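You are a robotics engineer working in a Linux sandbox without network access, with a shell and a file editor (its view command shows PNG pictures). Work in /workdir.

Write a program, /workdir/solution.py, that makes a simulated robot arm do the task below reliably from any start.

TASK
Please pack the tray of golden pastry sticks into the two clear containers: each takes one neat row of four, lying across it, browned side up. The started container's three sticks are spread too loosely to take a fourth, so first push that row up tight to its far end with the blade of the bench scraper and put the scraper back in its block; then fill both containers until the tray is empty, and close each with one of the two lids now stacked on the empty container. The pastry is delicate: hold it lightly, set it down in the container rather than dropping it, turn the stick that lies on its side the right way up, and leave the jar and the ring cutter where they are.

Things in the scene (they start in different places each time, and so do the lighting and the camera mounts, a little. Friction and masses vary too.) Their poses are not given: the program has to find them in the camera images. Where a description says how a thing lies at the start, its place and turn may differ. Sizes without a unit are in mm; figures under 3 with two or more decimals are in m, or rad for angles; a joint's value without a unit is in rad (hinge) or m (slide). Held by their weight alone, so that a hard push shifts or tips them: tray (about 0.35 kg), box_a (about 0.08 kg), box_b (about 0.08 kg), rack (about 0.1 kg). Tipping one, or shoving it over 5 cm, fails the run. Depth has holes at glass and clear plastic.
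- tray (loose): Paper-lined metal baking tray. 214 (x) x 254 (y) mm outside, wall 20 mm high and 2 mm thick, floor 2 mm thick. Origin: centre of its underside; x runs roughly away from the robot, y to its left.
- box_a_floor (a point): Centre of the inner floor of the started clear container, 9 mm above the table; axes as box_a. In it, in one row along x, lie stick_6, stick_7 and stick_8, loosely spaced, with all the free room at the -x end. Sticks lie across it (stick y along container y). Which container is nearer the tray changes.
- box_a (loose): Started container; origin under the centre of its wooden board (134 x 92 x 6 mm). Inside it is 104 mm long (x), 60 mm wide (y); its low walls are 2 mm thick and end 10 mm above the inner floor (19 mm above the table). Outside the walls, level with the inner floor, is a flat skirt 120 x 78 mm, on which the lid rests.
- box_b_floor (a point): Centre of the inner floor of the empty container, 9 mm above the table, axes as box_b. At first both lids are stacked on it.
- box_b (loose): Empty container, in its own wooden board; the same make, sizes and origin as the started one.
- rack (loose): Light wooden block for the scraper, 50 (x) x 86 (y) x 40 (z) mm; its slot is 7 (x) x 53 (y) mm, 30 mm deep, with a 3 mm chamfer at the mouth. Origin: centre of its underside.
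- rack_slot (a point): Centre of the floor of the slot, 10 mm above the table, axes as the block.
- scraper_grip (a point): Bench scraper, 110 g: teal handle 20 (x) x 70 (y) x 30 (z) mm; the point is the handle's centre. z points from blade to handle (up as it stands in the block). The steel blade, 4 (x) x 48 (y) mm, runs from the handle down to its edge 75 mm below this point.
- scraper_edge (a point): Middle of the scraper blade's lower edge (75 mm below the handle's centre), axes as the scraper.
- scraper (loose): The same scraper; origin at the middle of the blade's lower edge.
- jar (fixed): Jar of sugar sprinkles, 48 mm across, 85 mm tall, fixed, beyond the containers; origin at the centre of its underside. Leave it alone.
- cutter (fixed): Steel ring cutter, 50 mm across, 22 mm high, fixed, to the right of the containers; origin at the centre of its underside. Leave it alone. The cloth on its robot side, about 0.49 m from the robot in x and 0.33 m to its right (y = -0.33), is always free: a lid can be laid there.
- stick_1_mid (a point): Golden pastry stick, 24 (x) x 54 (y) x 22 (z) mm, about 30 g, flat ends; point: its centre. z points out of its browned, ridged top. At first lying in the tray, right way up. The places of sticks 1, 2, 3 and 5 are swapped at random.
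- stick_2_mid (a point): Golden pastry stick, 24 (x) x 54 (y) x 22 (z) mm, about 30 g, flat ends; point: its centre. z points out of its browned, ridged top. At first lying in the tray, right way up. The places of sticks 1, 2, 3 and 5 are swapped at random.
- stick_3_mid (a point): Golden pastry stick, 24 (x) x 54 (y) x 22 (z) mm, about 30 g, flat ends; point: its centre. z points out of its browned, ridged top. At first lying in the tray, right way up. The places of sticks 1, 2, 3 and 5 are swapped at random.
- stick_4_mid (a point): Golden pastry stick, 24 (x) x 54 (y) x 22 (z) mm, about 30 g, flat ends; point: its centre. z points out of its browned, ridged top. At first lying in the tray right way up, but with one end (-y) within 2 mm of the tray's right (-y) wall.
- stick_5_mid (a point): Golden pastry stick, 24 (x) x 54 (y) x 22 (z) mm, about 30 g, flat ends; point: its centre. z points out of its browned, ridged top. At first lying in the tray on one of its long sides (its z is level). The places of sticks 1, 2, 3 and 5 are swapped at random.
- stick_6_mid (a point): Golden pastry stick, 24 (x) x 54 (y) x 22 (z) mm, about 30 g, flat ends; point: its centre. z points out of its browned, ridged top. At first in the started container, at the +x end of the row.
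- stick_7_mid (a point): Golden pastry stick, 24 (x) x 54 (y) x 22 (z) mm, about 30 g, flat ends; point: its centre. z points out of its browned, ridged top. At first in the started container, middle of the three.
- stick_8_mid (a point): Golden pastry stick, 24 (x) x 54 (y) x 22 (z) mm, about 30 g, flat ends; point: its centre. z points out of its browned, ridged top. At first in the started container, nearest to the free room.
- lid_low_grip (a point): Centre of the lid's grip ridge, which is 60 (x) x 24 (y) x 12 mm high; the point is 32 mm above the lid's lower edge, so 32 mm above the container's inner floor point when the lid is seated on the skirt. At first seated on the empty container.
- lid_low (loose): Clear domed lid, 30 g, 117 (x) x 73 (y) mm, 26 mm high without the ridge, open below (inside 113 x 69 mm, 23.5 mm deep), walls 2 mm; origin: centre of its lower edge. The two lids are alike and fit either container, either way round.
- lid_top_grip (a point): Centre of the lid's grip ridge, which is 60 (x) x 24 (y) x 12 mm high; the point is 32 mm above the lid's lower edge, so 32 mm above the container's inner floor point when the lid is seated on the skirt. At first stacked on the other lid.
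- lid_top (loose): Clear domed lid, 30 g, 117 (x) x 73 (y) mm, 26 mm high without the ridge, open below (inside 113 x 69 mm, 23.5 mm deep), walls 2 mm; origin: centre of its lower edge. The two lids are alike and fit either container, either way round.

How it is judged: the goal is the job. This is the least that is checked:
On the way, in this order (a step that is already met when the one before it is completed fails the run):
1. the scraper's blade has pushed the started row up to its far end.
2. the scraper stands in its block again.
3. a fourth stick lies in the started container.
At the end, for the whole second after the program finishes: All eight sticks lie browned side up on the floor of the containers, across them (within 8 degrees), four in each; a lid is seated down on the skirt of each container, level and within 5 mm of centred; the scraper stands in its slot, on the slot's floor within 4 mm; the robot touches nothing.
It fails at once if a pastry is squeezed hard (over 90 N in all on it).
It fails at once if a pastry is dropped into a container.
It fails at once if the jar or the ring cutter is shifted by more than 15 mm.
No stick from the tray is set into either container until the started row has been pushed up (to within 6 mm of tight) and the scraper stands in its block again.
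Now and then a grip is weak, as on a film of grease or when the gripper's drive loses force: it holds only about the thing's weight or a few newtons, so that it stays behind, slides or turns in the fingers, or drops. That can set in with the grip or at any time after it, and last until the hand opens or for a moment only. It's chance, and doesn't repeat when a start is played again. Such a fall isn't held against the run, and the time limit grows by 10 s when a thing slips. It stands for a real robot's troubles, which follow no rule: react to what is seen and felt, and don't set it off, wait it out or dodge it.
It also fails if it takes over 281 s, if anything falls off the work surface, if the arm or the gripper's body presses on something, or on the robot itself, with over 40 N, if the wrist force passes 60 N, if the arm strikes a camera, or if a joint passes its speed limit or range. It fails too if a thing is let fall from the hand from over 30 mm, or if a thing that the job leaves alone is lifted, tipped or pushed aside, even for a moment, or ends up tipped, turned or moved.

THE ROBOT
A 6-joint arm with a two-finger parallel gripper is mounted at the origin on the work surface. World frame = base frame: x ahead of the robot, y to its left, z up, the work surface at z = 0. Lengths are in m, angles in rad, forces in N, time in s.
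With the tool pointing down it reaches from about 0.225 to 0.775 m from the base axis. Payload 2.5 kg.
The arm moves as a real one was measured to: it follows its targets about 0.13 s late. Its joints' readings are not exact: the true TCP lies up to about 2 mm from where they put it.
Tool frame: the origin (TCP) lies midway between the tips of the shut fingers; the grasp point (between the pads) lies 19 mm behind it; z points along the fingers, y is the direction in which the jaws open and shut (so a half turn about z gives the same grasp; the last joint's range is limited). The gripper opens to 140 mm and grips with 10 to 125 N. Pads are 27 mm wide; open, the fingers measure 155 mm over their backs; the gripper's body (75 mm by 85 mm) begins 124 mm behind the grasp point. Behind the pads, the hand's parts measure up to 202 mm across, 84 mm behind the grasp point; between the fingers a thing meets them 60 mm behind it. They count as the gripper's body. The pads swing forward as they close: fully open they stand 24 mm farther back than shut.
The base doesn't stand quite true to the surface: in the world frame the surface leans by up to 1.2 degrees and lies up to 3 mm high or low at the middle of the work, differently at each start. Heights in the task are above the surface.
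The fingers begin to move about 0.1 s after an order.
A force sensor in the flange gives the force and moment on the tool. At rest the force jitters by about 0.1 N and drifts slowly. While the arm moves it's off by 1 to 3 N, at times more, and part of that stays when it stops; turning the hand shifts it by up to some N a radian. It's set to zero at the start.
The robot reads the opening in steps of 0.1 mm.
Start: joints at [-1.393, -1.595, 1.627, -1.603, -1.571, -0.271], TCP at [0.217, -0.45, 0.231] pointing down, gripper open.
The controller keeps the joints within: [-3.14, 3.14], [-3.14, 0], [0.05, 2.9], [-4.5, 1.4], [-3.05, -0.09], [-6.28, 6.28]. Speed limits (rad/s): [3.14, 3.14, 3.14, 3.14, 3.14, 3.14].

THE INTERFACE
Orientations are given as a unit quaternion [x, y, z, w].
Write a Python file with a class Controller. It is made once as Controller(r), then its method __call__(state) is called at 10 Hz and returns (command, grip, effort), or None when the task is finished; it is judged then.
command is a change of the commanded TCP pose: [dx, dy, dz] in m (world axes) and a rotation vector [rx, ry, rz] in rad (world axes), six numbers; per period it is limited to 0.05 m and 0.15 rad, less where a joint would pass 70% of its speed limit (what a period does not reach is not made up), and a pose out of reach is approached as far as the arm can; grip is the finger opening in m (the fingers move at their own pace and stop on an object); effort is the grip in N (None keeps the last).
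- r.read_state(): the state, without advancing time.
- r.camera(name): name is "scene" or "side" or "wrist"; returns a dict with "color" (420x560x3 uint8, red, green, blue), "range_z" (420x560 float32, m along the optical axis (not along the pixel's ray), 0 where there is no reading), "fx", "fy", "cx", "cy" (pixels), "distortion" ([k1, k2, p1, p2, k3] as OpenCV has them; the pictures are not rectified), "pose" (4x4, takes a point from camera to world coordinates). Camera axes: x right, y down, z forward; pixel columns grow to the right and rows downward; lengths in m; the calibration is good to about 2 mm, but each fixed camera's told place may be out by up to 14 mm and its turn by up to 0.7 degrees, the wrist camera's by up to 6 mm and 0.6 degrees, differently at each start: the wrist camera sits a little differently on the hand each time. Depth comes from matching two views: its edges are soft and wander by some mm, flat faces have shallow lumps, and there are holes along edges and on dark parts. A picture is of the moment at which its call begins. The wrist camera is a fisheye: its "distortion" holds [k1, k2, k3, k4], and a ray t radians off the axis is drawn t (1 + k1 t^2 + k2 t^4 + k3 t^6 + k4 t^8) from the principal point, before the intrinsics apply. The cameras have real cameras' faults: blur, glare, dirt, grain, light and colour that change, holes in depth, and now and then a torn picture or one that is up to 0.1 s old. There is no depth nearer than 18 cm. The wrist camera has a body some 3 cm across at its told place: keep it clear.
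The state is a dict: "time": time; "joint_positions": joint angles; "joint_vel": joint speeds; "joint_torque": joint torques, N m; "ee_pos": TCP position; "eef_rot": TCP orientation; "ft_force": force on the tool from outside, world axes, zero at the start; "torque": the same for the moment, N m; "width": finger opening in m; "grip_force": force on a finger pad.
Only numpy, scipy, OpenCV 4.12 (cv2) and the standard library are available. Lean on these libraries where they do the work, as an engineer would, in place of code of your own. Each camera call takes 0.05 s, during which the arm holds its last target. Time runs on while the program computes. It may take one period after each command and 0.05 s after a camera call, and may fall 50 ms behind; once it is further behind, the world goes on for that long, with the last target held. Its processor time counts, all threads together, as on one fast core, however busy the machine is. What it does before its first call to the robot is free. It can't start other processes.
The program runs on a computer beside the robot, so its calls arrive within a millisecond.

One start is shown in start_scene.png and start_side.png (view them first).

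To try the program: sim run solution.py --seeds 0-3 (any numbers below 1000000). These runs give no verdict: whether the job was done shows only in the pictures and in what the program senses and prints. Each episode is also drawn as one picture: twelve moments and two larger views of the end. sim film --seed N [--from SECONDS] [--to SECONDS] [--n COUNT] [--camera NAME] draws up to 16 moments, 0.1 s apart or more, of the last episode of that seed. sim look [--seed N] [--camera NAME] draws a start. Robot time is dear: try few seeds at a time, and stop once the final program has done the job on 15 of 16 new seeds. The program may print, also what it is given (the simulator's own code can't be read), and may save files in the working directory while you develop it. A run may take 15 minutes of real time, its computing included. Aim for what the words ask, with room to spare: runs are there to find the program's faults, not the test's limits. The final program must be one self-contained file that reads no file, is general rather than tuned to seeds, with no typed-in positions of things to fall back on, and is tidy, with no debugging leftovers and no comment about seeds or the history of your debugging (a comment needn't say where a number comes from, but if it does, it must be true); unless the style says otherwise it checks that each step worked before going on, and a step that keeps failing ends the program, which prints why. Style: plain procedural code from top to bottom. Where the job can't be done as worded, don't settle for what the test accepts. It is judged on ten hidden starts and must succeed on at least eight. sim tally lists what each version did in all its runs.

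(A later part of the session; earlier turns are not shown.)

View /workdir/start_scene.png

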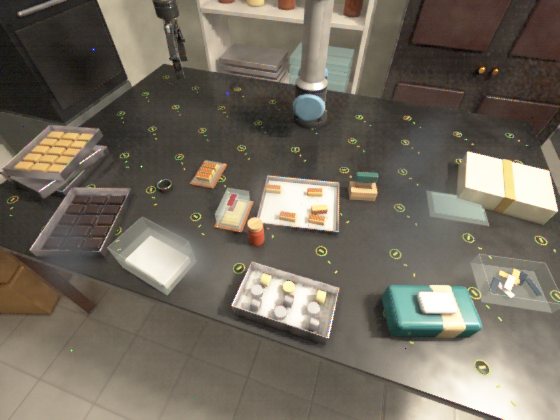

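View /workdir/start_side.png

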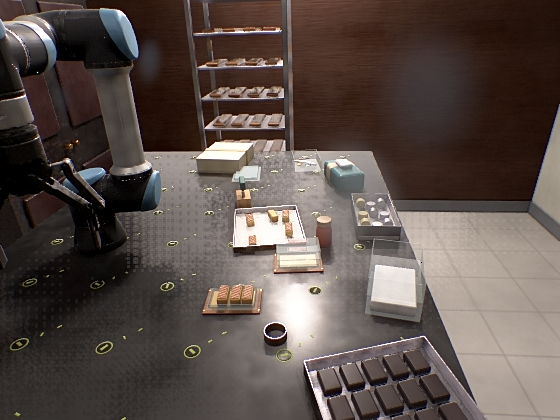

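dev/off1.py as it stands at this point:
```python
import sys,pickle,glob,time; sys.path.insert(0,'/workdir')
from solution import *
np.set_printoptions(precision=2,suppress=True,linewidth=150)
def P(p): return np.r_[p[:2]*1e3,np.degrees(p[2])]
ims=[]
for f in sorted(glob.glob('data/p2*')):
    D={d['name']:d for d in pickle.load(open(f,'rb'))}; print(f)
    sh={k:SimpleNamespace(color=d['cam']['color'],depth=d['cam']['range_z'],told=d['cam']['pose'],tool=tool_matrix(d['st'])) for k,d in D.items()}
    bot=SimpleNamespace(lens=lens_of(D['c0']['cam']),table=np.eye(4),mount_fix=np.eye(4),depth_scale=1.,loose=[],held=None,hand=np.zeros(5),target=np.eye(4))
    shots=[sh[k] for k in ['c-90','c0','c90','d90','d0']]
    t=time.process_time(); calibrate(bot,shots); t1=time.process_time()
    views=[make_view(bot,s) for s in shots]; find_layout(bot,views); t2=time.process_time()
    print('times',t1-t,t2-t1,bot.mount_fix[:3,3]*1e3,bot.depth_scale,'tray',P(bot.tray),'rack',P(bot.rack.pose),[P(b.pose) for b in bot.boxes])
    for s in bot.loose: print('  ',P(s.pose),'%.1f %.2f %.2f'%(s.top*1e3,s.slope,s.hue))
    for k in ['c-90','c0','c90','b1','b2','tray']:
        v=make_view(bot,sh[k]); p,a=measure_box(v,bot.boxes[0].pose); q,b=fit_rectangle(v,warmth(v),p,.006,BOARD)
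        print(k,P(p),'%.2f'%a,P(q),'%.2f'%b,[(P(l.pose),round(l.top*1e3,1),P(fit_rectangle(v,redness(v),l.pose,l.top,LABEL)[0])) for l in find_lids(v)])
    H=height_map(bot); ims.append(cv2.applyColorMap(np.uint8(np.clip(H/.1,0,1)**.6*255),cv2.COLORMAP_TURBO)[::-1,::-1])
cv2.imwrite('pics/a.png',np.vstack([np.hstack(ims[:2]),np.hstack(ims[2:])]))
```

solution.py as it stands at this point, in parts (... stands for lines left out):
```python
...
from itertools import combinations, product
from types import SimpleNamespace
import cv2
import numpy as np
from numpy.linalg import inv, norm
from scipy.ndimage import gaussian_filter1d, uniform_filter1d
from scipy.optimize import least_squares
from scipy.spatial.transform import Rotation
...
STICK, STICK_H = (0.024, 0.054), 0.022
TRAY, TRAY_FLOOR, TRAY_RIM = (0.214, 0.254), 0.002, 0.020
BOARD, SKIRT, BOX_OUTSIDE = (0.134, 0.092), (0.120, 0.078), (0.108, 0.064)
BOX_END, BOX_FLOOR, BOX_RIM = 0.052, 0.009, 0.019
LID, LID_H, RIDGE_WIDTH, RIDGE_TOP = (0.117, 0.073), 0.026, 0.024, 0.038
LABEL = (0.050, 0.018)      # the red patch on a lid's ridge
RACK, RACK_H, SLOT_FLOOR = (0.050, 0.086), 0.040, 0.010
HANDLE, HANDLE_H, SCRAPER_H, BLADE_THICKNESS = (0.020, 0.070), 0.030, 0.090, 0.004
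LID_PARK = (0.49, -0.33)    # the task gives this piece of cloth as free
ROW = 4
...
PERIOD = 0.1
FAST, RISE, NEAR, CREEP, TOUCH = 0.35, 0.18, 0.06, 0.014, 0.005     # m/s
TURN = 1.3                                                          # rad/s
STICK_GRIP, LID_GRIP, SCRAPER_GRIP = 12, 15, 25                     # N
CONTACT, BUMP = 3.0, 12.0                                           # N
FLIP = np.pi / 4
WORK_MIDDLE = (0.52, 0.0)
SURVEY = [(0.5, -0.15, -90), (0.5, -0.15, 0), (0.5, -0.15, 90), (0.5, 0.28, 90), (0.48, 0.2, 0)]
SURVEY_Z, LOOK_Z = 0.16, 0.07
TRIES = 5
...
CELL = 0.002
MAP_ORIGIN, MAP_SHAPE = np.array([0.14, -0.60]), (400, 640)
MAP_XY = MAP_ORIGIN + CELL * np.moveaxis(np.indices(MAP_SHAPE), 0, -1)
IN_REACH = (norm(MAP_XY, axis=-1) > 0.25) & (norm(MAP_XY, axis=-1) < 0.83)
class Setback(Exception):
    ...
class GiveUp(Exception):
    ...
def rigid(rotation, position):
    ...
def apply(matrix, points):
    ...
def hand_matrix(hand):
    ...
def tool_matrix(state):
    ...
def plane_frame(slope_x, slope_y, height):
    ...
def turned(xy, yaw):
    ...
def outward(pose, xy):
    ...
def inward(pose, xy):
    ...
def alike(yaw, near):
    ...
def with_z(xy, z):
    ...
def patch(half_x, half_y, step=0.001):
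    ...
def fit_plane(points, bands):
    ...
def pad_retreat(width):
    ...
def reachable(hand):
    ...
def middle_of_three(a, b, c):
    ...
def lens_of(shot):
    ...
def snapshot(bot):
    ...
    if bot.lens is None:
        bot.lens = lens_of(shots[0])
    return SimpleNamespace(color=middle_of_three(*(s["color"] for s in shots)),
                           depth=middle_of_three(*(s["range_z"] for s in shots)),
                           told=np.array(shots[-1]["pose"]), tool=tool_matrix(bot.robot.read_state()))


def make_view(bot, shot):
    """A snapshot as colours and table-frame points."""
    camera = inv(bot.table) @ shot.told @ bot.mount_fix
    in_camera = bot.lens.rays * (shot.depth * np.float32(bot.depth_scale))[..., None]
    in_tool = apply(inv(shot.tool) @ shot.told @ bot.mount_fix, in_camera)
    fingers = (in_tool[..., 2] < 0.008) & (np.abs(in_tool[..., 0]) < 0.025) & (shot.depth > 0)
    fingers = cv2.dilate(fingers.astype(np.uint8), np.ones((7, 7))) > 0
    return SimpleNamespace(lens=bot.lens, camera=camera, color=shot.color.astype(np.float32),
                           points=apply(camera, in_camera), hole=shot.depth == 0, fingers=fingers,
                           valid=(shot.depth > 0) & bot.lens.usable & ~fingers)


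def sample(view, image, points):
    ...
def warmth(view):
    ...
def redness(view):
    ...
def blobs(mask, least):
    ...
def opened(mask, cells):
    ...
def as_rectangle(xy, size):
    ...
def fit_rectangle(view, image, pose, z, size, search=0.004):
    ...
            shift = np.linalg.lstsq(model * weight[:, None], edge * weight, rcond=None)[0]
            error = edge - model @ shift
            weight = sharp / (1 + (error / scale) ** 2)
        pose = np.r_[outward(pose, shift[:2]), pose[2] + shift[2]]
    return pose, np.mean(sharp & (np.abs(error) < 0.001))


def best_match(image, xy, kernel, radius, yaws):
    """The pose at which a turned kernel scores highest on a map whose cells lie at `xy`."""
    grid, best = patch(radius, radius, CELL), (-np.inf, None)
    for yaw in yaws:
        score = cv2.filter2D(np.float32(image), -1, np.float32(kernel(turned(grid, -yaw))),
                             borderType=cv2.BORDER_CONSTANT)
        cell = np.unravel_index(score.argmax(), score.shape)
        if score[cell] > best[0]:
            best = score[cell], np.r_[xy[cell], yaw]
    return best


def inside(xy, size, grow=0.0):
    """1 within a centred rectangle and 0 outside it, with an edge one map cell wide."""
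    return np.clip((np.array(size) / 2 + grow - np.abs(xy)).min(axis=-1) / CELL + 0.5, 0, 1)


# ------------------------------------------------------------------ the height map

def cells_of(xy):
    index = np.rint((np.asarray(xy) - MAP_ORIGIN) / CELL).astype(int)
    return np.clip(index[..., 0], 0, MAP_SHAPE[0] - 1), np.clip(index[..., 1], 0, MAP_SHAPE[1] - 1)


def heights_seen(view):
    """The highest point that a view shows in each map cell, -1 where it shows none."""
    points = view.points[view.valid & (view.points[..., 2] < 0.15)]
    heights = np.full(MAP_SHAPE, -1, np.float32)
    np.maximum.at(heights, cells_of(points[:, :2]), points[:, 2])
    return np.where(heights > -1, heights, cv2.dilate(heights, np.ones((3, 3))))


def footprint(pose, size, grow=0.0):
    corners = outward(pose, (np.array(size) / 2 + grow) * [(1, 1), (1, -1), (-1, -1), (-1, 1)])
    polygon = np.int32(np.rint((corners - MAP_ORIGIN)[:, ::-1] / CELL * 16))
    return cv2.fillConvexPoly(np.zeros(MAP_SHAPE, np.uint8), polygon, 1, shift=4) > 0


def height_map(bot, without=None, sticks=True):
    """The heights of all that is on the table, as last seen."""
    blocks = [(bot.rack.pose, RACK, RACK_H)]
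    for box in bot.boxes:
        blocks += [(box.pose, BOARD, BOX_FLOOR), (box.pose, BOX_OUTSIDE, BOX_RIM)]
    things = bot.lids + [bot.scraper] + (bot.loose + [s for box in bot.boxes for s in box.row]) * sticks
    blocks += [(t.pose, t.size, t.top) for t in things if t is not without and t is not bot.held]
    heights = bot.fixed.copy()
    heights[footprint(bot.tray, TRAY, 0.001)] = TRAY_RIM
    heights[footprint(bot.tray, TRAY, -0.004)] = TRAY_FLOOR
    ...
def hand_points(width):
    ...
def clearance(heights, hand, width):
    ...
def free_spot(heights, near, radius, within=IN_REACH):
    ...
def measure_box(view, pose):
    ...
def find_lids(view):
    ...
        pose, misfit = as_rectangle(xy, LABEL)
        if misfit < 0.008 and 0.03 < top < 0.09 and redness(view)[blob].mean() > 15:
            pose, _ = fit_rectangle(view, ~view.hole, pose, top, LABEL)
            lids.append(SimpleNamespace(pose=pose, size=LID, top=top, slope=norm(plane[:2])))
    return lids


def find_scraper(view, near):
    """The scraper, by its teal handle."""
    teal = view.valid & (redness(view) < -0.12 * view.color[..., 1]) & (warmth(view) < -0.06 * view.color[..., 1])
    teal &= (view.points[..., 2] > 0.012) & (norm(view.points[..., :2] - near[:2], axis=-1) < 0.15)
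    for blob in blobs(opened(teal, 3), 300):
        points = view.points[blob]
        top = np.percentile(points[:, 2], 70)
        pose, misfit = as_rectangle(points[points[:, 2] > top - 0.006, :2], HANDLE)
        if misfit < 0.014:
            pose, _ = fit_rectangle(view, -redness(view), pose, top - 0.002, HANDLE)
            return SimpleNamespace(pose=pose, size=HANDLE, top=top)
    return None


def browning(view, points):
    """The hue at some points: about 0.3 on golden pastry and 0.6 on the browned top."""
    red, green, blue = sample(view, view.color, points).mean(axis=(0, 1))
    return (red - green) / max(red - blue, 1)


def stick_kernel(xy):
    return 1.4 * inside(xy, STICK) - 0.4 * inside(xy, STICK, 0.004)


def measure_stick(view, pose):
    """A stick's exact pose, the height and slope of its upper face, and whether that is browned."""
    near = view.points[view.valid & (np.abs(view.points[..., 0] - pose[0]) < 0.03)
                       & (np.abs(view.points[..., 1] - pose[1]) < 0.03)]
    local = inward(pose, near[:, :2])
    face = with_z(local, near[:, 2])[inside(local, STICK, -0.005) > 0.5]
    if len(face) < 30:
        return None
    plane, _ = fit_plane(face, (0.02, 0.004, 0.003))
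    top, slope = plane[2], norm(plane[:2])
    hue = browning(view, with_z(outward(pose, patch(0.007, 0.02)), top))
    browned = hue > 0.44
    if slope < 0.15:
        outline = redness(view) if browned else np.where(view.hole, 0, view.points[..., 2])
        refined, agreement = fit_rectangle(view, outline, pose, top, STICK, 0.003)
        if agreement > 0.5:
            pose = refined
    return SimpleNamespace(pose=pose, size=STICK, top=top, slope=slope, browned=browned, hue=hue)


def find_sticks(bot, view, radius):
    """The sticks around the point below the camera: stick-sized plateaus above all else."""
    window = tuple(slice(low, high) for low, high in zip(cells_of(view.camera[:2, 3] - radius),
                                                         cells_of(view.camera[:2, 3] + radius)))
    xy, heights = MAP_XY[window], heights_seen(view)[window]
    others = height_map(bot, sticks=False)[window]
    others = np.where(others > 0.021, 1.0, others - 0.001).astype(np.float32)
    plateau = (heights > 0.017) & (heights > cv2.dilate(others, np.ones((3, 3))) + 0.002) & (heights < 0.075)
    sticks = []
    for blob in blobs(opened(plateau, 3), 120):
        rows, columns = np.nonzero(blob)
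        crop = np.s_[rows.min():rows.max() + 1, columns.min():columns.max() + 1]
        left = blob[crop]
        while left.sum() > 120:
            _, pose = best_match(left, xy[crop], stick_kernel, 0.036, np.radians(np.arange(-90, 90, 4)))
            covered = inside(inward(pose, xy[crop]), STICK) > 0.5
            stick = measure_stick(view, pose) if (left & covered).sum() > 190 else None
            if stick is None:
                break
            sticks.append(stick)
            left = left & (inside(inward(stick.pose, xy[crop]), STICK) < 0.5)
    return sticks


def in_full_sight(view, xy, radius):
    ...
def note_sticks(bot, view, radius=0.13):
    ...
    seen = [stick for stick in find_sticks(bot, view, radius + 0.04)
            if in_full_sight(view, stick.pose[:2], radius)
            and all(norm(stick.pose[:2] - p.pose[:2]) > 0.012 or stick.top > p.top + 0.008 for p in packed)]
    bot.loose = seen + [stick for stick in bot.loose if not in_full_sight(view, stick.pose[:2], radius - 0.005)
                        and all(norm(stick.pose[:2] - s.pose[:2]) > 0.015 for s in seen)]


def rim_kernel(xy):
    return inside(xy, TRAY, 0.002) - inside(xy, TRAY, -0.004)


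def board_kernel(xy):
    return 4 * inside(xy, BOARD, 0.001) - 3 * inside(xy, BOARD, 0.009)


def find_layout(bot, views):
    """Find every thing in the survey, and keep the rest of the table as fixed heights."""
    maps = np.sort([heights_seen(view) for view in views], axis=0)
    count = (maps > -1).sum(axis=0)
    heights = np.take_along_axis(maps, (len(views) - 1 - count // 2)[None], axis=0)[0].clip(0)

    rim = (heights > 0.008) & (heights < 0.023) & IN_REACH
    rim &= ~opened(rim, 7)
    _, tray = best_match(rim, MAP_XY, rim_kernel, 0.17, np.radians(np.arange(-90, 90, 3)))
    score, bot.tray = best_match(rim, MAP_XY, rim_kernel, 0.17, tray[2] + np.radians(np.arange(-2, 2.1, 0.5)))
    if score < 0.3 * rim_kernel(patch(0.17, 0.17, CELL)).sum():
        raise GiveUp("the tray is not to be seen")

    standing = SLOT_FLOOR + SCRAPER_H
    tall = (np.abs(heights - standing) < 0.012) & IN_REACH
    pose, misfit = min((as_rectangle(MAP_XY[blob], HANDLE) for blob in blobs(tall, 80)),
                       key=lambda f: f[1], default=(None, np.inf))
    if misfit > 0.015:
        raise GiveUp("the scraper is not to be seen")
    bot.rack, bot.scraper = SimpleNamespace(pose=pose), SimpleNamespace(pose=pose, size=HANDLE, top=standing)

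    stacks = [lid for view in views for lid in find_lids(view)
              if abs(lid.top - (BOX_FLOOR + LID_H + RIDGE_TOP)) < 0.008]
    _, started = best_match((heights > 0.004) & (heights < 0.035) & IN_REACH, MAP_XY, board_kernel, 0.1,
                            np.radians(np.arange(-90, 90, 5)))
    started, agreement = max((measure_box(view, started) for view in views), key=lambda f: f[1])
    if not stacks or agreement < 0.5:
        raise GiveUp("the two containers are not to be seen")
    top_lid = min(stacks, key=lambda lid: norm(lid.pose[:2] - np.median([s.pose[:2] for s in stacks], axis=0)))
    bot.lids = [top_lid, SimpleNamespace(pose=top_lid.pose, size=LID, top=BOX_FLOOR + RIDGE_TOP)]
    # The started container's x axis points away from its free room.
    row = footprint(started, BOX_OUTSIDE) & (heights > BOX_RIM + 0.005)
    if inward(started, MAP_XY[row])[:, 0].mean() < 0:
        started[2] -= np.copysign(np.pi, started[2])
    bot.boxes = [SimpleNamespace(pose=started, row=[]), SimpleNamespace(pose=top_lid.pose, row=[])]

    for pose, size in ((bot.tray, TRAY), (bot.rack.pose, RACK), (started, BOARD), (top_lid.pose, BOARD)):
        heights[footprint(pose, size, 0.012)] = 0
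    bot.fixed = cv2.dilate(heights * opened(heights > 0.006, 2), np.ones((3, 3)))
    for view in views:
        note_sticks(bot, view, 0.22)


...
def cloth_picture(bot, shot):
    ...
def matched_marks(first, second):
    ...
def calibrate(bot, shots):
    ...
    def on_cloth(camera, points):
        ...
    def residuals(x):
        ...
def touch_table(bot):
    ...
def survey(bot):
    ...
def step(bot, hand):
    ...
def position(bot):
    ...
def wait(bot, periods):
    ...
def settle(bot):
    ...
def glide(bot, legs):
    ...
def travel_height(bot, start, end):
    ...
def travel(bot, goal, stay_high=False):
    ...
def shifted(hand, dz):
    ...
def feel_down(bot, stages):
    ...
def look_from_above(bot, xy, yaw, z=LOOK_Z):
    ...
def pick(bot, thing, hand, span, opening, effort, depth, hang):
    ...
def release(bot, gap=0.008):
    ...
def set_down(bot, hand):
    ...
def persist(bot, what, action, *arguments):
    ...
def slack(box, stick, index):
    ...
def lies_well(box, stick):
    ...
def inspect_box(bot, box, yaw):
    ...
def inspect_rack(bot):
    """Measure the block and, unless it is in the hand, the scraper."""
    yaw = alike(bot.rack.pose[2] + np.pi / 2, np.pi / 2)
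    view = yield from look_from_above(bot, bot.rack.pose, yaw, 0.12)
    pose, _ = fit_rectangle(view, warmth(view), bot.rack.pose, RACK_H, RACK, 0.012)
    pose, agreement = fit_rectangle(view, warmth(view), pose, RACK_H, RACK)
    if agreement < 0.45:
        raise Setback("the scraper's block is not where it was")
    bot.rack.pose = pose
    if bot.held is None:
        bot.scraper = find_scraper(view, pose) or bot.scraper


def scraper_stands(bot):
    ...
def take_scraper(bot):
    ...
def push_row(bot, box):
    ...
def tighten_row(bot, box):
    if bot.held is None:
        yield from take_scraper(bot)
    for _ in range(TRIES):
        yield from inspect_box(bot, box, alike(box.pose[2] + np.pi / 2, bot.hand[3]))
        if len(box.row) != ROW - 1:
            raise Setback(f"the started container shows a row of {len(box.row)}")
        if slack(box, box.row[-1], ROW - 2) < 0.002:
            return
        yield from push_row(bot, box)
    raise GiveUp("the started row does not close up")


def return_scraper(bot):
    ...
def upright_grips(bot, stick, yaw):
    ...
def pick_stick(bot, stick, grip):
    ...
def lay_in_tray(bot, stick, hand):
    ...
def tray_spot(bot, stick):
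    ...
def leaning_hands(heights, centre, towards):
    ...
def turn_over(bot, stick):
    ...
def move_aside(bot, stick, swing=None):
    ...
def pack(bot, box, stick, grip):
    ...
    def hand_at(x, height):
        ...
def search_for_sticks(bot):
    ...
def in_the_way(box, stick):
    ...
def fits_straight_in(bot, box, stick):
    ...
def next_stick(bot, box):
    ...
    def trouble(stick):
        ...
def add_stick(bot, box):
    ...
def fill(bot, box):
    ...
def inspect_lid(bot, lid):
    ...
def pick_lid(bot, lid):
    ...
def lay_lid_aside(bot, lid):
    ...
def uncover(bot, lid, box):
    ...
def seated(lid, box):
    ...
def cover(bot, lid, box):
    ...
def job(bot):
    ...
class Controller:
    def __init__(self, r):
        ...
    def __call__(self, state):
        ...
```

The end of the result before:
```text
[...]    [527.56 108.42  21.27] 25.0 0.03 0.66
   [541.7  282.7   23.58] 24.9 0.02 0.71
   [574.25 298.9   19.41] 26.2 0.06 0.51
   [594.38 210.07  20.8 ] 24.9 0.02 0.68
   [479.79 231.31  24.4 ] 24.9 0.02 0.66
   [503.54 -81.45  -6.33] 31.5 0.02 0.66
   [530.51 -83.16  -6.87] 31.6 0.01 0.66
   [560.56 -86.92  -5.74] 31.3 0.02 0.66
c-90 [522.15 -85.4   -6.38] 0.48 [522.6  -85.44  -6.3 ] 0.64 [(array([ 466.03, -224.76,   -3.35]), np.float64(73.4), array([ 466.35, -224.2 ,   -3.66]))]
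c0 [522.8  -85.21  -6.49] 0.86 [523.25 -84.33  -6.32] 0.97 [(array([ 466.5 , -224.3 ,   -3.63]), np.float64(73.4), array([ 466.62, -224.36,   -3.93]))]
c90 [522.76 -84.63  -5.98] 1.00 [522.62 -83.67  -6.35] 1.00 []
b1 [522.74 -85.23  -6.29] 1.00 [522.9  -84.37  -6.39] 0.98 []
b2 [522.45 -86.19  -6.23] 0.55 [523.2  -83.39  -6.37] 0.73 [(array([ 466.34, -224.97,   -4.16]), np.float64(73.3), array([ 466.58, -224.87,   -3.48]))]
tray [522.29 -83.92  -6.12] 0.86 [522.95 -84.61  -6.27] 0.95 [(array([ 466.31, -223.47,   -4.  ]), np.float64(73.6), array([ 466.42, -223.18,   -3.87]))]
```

```bash
cd /workdir; cat > dev/ca.py <<'E'
import pickle,glob,cv2,numpy as np
np.set_printoptions(precision=3,suppress=True)
for f in sorted(glob.glob('data/p2*')):
  for d in pickle.load(open(f,'rb')):
    if d['name'] not in('c0','tray','rack'): continue
    c=d['cam']['color'].astype(np.float32); out=[]
    hp=lambda a:cv2.GaussianBlur(a,(0,0),1)-cv2.GaussianBlur(a,(0,0),3)
    for ch in (0,2):
        W=np.eye(2,3,dtype=np.float32)
        _,W=cv2.findTransformECC(hp(c[...,1]),hp(c[...,ch]),W,cv2.MOTION_AFFINE,(3,30,1e-6),None,1)
        out+= [(W[0,0]-1)*100,(W[1,1]-1)*100,*(W@[279.5,209.5,1]-[279.5,209.5])]
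    print(f[-9:],d['name'],np.array(out))
E
python3 dev/ca.py; sed -i 's/^ims=\[\]/import cProfile,pstats;pr=cProfile.Profile();pr.enable();ims=[]/; $ a pr.disable();pstats.Stats(pr).sort_stats("cumtime").print_stats(18)' dev/off1.py; OPENBLAS_NUM_THREADS=1 python3 dev/off1.py | tail -25
```

```text
05567.pkl c0 [ 0.501  0.497 -0.001  0.028 -0.546 -0.57  -0.006 -0.035]
05567.pkl rack [ 0.5    0.515 -0.042  0.001 -0.497 -0.565  0.039  0.005]
05567.pkl tray [ 0.493  0.507 -0.017  0.021 -0.521 -0.522  0.049 -0.006]
06236.pkl c0 [ 0.488  0.429 -0.018 -0.006 -0.529 -0.418  0.014  0.043]
06236.pkl rack [ 0.474  0.466 -0.057 -0.009 -0.466 -0.504  0.099  0.041]
06236.pkl tray [ 0.471  0.471 -0.033  0.006 -0.477 -0.456  0.052  0.036]
06276.pkl c0 [ 0.497  0.505 -0.01  -0.002 -0.542 -0.493  0.018  0.027]
06276.pkl rack [ 0.489  0.478 -0.043  0.001 -0.505 -0.539  0.042  0.011]
06276.pkl tray [ 0.479  0.511 -0.022 -0.013 -0.49  -0.513  0.084  0.018]
06708.pkl c0 [ 0.506  0.518 -0.002  0.021 -0.543 -0.556 -0.002 -0.007]
06708.pkl rack [ 0.5    0.514 -0.03   0.001 -0.493 -0.57   0.057  0.041]
06708.pkl tray [ 0.495  0.532  0.     0.014 -0.526 -0.547  0.033 -0.01 ]

   Ordered by: cumulative time
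   List reduced from 488 to 18 due to restriction <18>

   ncalls  tottime  percall  cumtime  percall filename:lineno(function)
        4    0.024    0.006   14.645    3.661 /workdir/solution.py:448(find_layout)
      100    0.240    0.002   12.123    0.121 /workdir/solution.py:251(best_match)
     4380    9.443    0.002    9.443    0.002 {filter2D}
       20    0.001    0.000    4.136    0.207 /workdir/solution.py:430(note_sticks)
       20    0.018    0.001    4.123    0.206 /workdir/solution.py:400(find_sticks)
        4    0.002    0.000    2.167    0.542 /workdir/solution.py:528(calibrate)
     9018    0.508    0.000    2.076    0.000 /workdir/solution.py:263(inside)
      234    0.217    0.001    1.965    0.008 /workdir/solution.py:218(fit_rectangle)
      823    0.427    0.001    1.714    0.002 /workdir/solution.py:182(sample)
       20    0.160    0.008    1.641    0.082 /workdir/solution.py:493(cloth_picture)
    18040    1.632    0.000    1.632    0.000 {method 'reduce' of 'numpy.ufunc' objects}
     9864    0.016    0.000    1.424    0.000 {method 'min' of 'numpy.ndarray' objects}
       44    0.001    0.000    1.175    0.027 /workdir/solution.py:332(measure_box)
      280    0.016    0.000    1.079    0.004 /workdir/solution.py:440(rim_kernel)
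       81    0.320    0.004    0.916    0.011 /workdir/solution.py:380(measure_stick)
     3960    0.028    0.000    0.809    0.000 /workdir/solution.py:376(stick_kernel)
      823    0.632    0.001    0.632    0.001 {distortPoints}
```

```bash
cd /workdir; python3 - <<'E'
s=open('solution.py').read()
a=s.index("def best_match("); b=s.index("# ------------------------------------------------------------------ the height map")
s=s[:a]+'''def inside(xy, size, grow=0.0):
    """1 within a centred rectangle and 0 outside it, with an edge one map cell wide."""
    depth = np.minimum(size[0] / 2 - np.abs(xy[..., 0]), size[1] / 2 - np.abs(xy[..., 1]))
    return np.clip((depth + grow) / CELL + 0.5, 0, 1)


def turned_kernels(size, layers, degrees, step=CELL):
    """A rectangle's kernel, a sum of (weight, growth) layers, for each of several headings."""
    radius = step * np.ceil((norm(size) / 2 + 0.012) / step)
    grid = patch(radius, radius, step)
    return [(yaw, np.float32(sum(weight * inside(turned(grid, -yaw), size, grow) for weight, grow in layers)))
            for yaw in np.radians(degrees)]


STICK_KERNELS = turned_kernels(STICK, [(1.4, 0), (-0.4, 0.004)], np.arange(-90, 90, 4))
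RIM_KERNELS = turned_kernels(TRAY, [(1, 0.003), (-1, -0.005)], np.arange(-90, 90, 3), 2 * CELL)
BOARD_KERNELS = turned_kernels(BOARD, [(4, 0.001), (-3, 0.009)], np.arange(-90, 90, 5), 2 * CELL)


def best_match(image, xy, kernels):
    """The best score of any of the kernels on a map whose cells lie at `xy`, and its pose."""
    best = -np.inf, None
    for yaw, kernel in kernels:
        score = cv2.filter2D(np.float32(image), -1, kernel, borderType=cv2.BORDER_CONSTANT)
        cell = np.unravel_index(score.argmax(), score.shape)
        if score[cell] > best[0]:
            best = score[cell] / kernel.sum(), np.r_[xy[cell], yaw]
    return best


'''.replace('''        if score[cell] > best[0]:
            best = score[cell] / kernel.sum(), np.r_[xy[cell], yaw]''','''        if score[cell] > best[0]:
            best = score[cell], np.r_[xy[cell], yaw]''')+s[b:]
a=s.index("def stick_kernel("); b=s.index("def measure_stick(")
s=s[:a]+s[b:]
a=s.index("def rim_kernel("); b=s.index("def find_layout(")
s=s[:a]+'''def find_tray(heights):
    """The tray, by its thin rim."""
    rim = (heights > 0.008) & (heights < 0.023) & IN_REACH
    rim &= ~opened(rim, 7)
    _, pose = best_match(rim[::2, ::2], MAP_XY[::2, ::2], RIM_KERNELS)

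    def off_rim(pose, xy):
        return (np.abs(inward(pose, xy)) - np.array(TRAY) / 2).max(axis=-1) + 0.001

    xy = MAP_XY[rim][np.abs(off_rim(pose, MAP_XY[rim])) < 0.008]
    if len(xy) < sum(TRAY) * 2 / CELL:
        raise GiveUp("the tray is not to be seen")
    return least_squares(off_rim, pose, args=(xy,), loss="soft_l1", f_scale=0.002).x


'''+s[b:]
a=s.index("    rim = (heights > 0.008)",s.index("def find_layout(")); b=s.index("    standing = SLOT")
s=s[:a]+"    bot.tray = find_tray(heights)\n\n"+s[b:]
s=s.replace('''    _, started = best_match((heights > 0.004) & (heights < 0.035) & IN_REACH, MAP_XY, board_kernel, 0.1,
                            np.radians(np.arange(-90, 90, 5)))
''','''    low = (heights > 0.004) & (heights < 0.035) & IN_REACH
    _, started = best_match(low[::2, ::2], MAP_XY[::2, ::2], BOARD_KERNELS)
''')
s=s.replace('''        left = blob[crop]
        while left.sum() > 120:
            _, pose = best_match(left, xy[crop], stick_kernel, 0.036, np.radians(np.arange(-90, 90, 4)))
''','''        left, kernels = blob[crop], STICK_KERNELS
        for box in bot.boxes:
            # Two sticks side by side make a square; in a container they more likely lie across it.
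            if inside(inward(box.pose, xy[blob].mean(axis=0)), BOX_OUTSIDE):
                kernels = kernels + [(yaw, 1.1 * kernel) for yaw, kernel in STICK_KERNELS
                                     if abs(alike(yaw, box.pose[2]) - box.pose[2]) < 0.08]
        while left.sum() > 120:
            _, pose = best_match(left, xy[crop], kernels)
''')
s=s.replace('''    return SimpleNamespace(lens=bot.lens, camera=camera, color=shot.color.astype(np.float32),''','''    return SimpleNamespace(lens=bot.lens, camera=camera, color=without_fringes(shot.color),''')
s=s.replace('''def make_view(''','''def without_fringes(color):
    """The lens draws red a little larger than green, and blue a little smaller: undo that."""
    rows, columns = color.shape[:2]
    middle = ((columns - 1) / 2, (rows - 1) / 2)
    return cv2.merge([cv2.warpAffine(np.float32(channel), cv2.getRotationMatrix2D(middle, 0, scale), (columns, rows))
                      for channel, scale in zip(cv2.split(color), (1 - FRINGE, 1, 1 + FRINGE))])


def make_view(''')
s=s.replace("TRIES = 5\n","FRINGE = 0.005              # the wrist lens's chromatic aberration, measured in its pictures\nTRIES = 5\n")
open('solution.py','w').write(s)
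E
OPENBLAS_NUM_THREADS=1 python3 dev/off1.py | cut -c1-200 | head -64
cat > dev/off2.py <<'E'
import sys,pickle,glob,time; sys.path.insert(0,'/workdir')
from solution import *
rows=[]
for f in sorted(glob.glob('data/p2*')):
    D={d['name']:d for d in pickle.load(open(f,'rb'))}
    sh={k:SimpleNamespace(color=d['cam']['color'],depth=d['cam']['range_z'],told=d['cam']['pose'],tool=tool_matrix(d['st'])) for k,d in D.items()}
    bot=SimpleNamespace(lens=lens_of(D['c0']['cam']),table=np.eye(4),mount_fix=np.eye(4),depth_scale=1.,loose=[],held=None,hand=np.zeros(5),target=np.eye(4))
    shots=[sh[k] for k in ['c-90','c0','c90','d90','d0']]; calibrate(bot,shots)
    views=[make_view(bot,s) for s in shots]; find_layout(bot,views); ims=[]
    for k in ['tray','rack','b1','b2']:
        v=make_view(bot,sh[k])
        for s in find_sticks(bot,v,.19):
            im=sample(v,v.color,with_z(outward(s.pose,patch(.02,.034,.00025)),s.top))[::-1,::-1,::-1].clip(0,255).astype(np.uint8).copy()
            cv2.rectangle(im,(28,32),(244,128),(0,255,0)); cv2.putText(im,'%.1f %.2f'%(s.top*1e3,s.hue),(5,15),0,.5,(255,0,0),1); ims.append(im)
    ims=(ims+[ims[0]*0]*12)[:12]; rows+= [np.hstack(ims[:6]),np.hstack(ims[6:])]
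cv2.imwrite('pics/a.png',np.vstack(rows))
E
python3 dev/off2.py
```

View /workdir/pics/a.png

```text
data/p2_1799224705567.pkl
times 0.6253633200000001 1.887977281 [-1.63 -0.15 -0.04] 1.0008337185739882 tray [460.74 183.79  14.09] rack [452.91 441.94  -8.75] [array([ 631.78, -102.44,   -4.93]), array([453.17, -82.48,   0.28])
   [529.77 167.8    9.11] 24.8 0.07 0.65
   [409.51 215.61  18.7 ] 25.0 0.01 0.65
   [468.23 249.84  16.74] 24.8 0.02 0.65
   [513.1  259.82  24.67] 25.9 0.02 0.41
   [446.6   78.31  13.46] 24.0 0.01 0.65
   [ 612.22 -101.14   -4.46] 31.5 0.06 0.64
   [ 670. -104.   -2.] 31.3 0.02 0.64
   [ 646. -104.   -2.] 30.0 0.39 0.62
c-90 [ 631.69 -102.81   -4.91] 0.60 [ 630.77 -103.82   -4.83] 0.92 [(array([452.75, -82.94,   0.74]), np.float64(73.5), array([452.4 , -82.54,   0.02]))]
c0 [ 631.76 -102.47   -4.95] 0.90 [ 631.38 -103.07   -4.88] 1.00 []
c90 [ 631.57 -101.87   -4.38] 0.90 [ 631.01 -102.37   -4.89] 1.00 [(array([452.98, -81.97,   1.02]), np.float64(73.4), array([452.75, -81.83,   0.48]))]
b1 [ 631.81 -102.25   -4.66] 0.97 [ 631.16 -103.     -4.71] 1.00 [(array([452.91, -82.79,   0.55]), np.float64(73.4), array([452.4 , -82.38,   0.16]))]
b2 [ 631.94 -103.43   -4.66] 0.67 [ 631.16 -103.57   -4.57] 0.94 []
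tray [ 631.7  -102.06   -4.89] 0.95 [ 631.21 -100.91   -4.81] 1.00 []
data/p2_1799224706236.pkl
times 0.6465391579999995 1.7503478510000008 [-2.9  -0.64 -0.17] 1.0084819657977264 tray [451.77 287.45  -0.29] rack [486.9  489.7  -18.43] [array([ 542.  , -123.69,   -2.44]), array([ 609.87, -293.38,
   [399.79 332.97  -4.57] 24.8 0.05 0.65
   [411.85 187.47   1.83] 24.7 0.05 0.78
   [477.25 343.54  -6.24] 26.3 0.01 0.24
   [510.07 256.1   -1.89] 24.9 0.00 0.66
   [514.88 346.36   2.68] 25.1 0.02 0.64
   [ 520.41 -123.85   -1.81] 31.7 0.02 0.66
   [ 580.43 -126.19   -1.91] 31.7 0.05 0.63
   [ 550.94 -125.42   -1.53] 31.7 0.02 0.62
c-90 [ 541.77 -124.5    -1.98] 0.69 [ 540.92 -124.32   -2.6 ] 0.88 [(array([ 609.87, -293.38,    4.89]), np.float64(73.6), array([ 610.13, -293.43,    4.98]))]
c0 [ 541.93 -124.6    -2.38] 0.90 [ 541.82 -124.45   -2.42] 1.00 [(array([ 610.55, -293.26,    5.21]), np.float64(73.6), array([ 610.51, -293.36,    4.58]))]
c90 [ 541.99 -123.64   -2.43] 0.93 [ 541.56 -123.85   -2.5 ] 1.00 []
b1 [ 541.83 -124.32   -2.51] 0.95 [ 541.73 -124.43   -2.4 ] 0.98 [(array([ 610.39, -292.95,    4.68]), np.float64(73.9), array([ 610.27, -293.34,    5.02]))]
b2 [ 541.79 -125.02   -2.7 ] 0.66 [ 541.69 -125.1    -2.42] 0.95 [(array([ 610.  , -293.23,    5.05]), np.float64(73.6), array([ 610.15, -293.14,    4.92]))]
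tray [ 541.53 -123.58   -2.51] 0.86 [ 541.4  -122.94   -2.47] 1.00 [(array([ 610.02, -293.15,    6.17]), np.float64(73.8), array([ 610.09, -292.7 ,    4.28]))]
data/p2_1799224706276.pkl
times 0.6197556840000003 1.8772118070000001 [-0.88  0.65  0.17] 0.9960864890178058 tray [504.08 121.67   9.23] rack [635.29 346.82  14.04] [array([ 575.56, -280.28,   -4.67]), array([ 430.35, -143.19,
   [517.59 186.57  15.13] 26.1 0.05 0.36
   [561.49 102.2    7.73] 25.1 0.04 0.59
   [561.67 196.16   9.5 ] 25.0 0.02 0.58
   [474.04  14.56   9.18] 24.4 0.06 0.58
   [ 554.3  -276.91   -3.53] 31.8 0.04 0.43
   [ 582.54 -279.27   -5.43] 31.9 0.03 0.43
   [ 614.77 -279.88   -4.89] 31.7 0.04 0.45
c-90 [ 575.06 -280.55   -4.43] 0.95 [ 574.08 -279.56   -4.49] 1.00 [(array([ 430.35, -143.19,   -0.52]), np.float64(73.6), array([ 430.5 , -143.46,   -0.46]))]
c0 [ 575.57 -280.26   -4.65] 0.97 [ 574.5  -279.33   -4.51] 1.00 []
c90 [ 573.72 -280.48   -4.61] 0.52 [ 574.45 -278.68   -4.3 ] 0.68 [(array([ 430.5 , -143.34,   -1.93]), np.float64(73.6), array([ 430.81, -142.96,   -0.4 ]))]
b1 [ 575.22 -280.31   -4.41] 0.97 [ 574.38 -279.41   -4.53] 1.00 [(array([ 430.34, -143.46,   -0.27]), np.float64(73.7), array([ 430.41, -143.43,   -0.45]))]
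b2 [ 575.2  -280.31   -4.54] 1.00 [ 574.16 -280.63   -4.62] 1.00 []
tray [ 575.51 -278.87   -4.6 ] 0.59 [ 574.36 -278.34   -4.53] 0.79 [(array([ 431.29, -144.6 ,    4.95]), np.float64(73.7), array([ 430.63, -143.66,   -0.2 ]))]
data/p2_1799224706708.pkl
Traceback (most recent call last):
  File "/workdir/dev/off1.py", line 12, in <module>
    views=[make_view(bot,s) for s in shots]; find_layout(bot,views); t2=time.process_time()
                                             ~~~~~~~~~~~^^^^^^^^^^^
  File "/workdir/solution.py", line 491, in find_layout
    raise GiveUp("the scraper is not to be seen")
solution.GiveUp: the scraper is not to be seen
Traceback (most recent call last):
  File "/workdir/dev/off2.py", line 9, in <module>
    views=[make_view(bot,s) for s in shots]; find_layout(bot,views); ims=[]
                                             ~~~~~~~~~~~^^^^^^^^^^^
  File "/workdir/solution.py", line 491, in find_layout
    raise GiveUp("the scraper is not to be seen")
solution.GiveUp: the scraper is not to be seen
```

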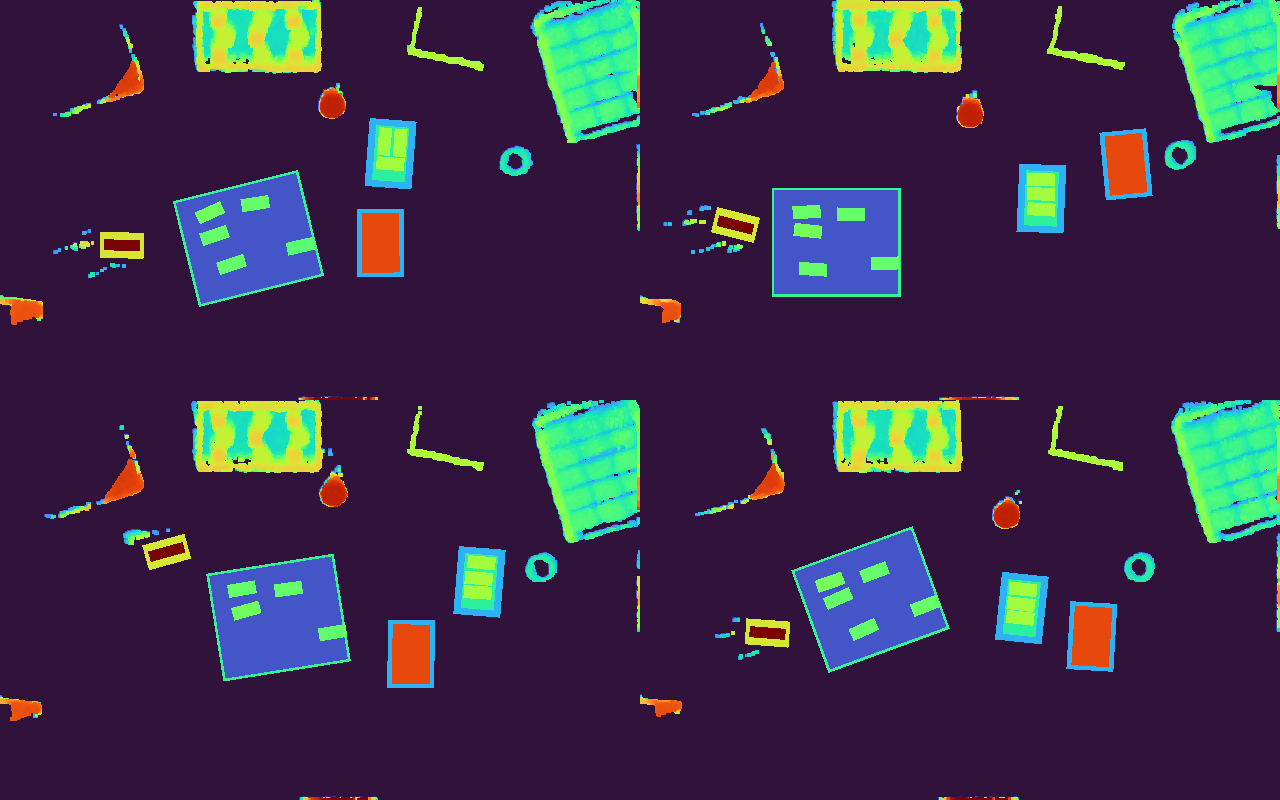

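```bash
cd /workdir; python3 - <<'E'
s=open('solution.py').read()
a=s.index("    standing = SLOT"); b=s.index("    stacks = [")
s=s[:a]+'''    scrapers = [scraper for scraper in map(find_scraper, views) if scraper and scraper.top > SCRAPER_H]
    if not scrapers:
        raise GiveUp("the scraper is not to be seen")
    bot.scraper = max(scrapers, key=lambda scraper: scraper.pixels)
    bot.rack = SimpleNamespace(pose=bot.scraper.pose)

'''+s[b:]
s=s.replace("def find_scraper(view, near):","def find_scraper(view):")
s=s.replace("(norm(view.points[..., :2] - near[:2], axis=-1) < 0.15)","IN_REACH[cells_of(view.points[..., :2])]")
s=s.replace("size=HANDLE, top=top)","size=HANDLE, top=top, pixels=len(points))")
s=s.replace("for blob in blobs(opened(teal, 3), 300):","for blob in blobs(opened(teal, 3), 200):")
s=s.replace('''    pose, _ = fit_rectangle(view, warmth(view), bot.rack.pose, RACK_H, RACK, 0.012)
''','''    if bot.held is None:
        bot.scraper = find_scraper(view) or bot.scraper
    pose, _ = fit_rectangle(view, warmth(view), bot.rack.pose, RACK_H, RACK, 0.015)
''')
s=s.replace('''    if bot.held is None:
        bot.scraper = find_scraper(view, pose) or bot.scraper
''','')
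open('solution.py','w').write(s)
E
sed -i "s/'d90','d0'\]\]; calibrate/'d90','d0','rack']]; calibrate/" dev/off2.py; python3 dev/off2.py
```

View /workdir/pics/a.png

```text
Traceback (most recent call last):
  File "/workdir/dev/off2.py", line 9, in <module>
    views=[make_view(bot,s) for s in shots]; find_layout(bot,views); ims=[]
                                             ~~~~~~~~~~~^^^^^^^^^^^
  File "/workdir/solution.py", line 488, in find_layout
    raise GiveUp("the scraper is not to be seen")
solution.GiveUp: the scraper is not to be seen
```

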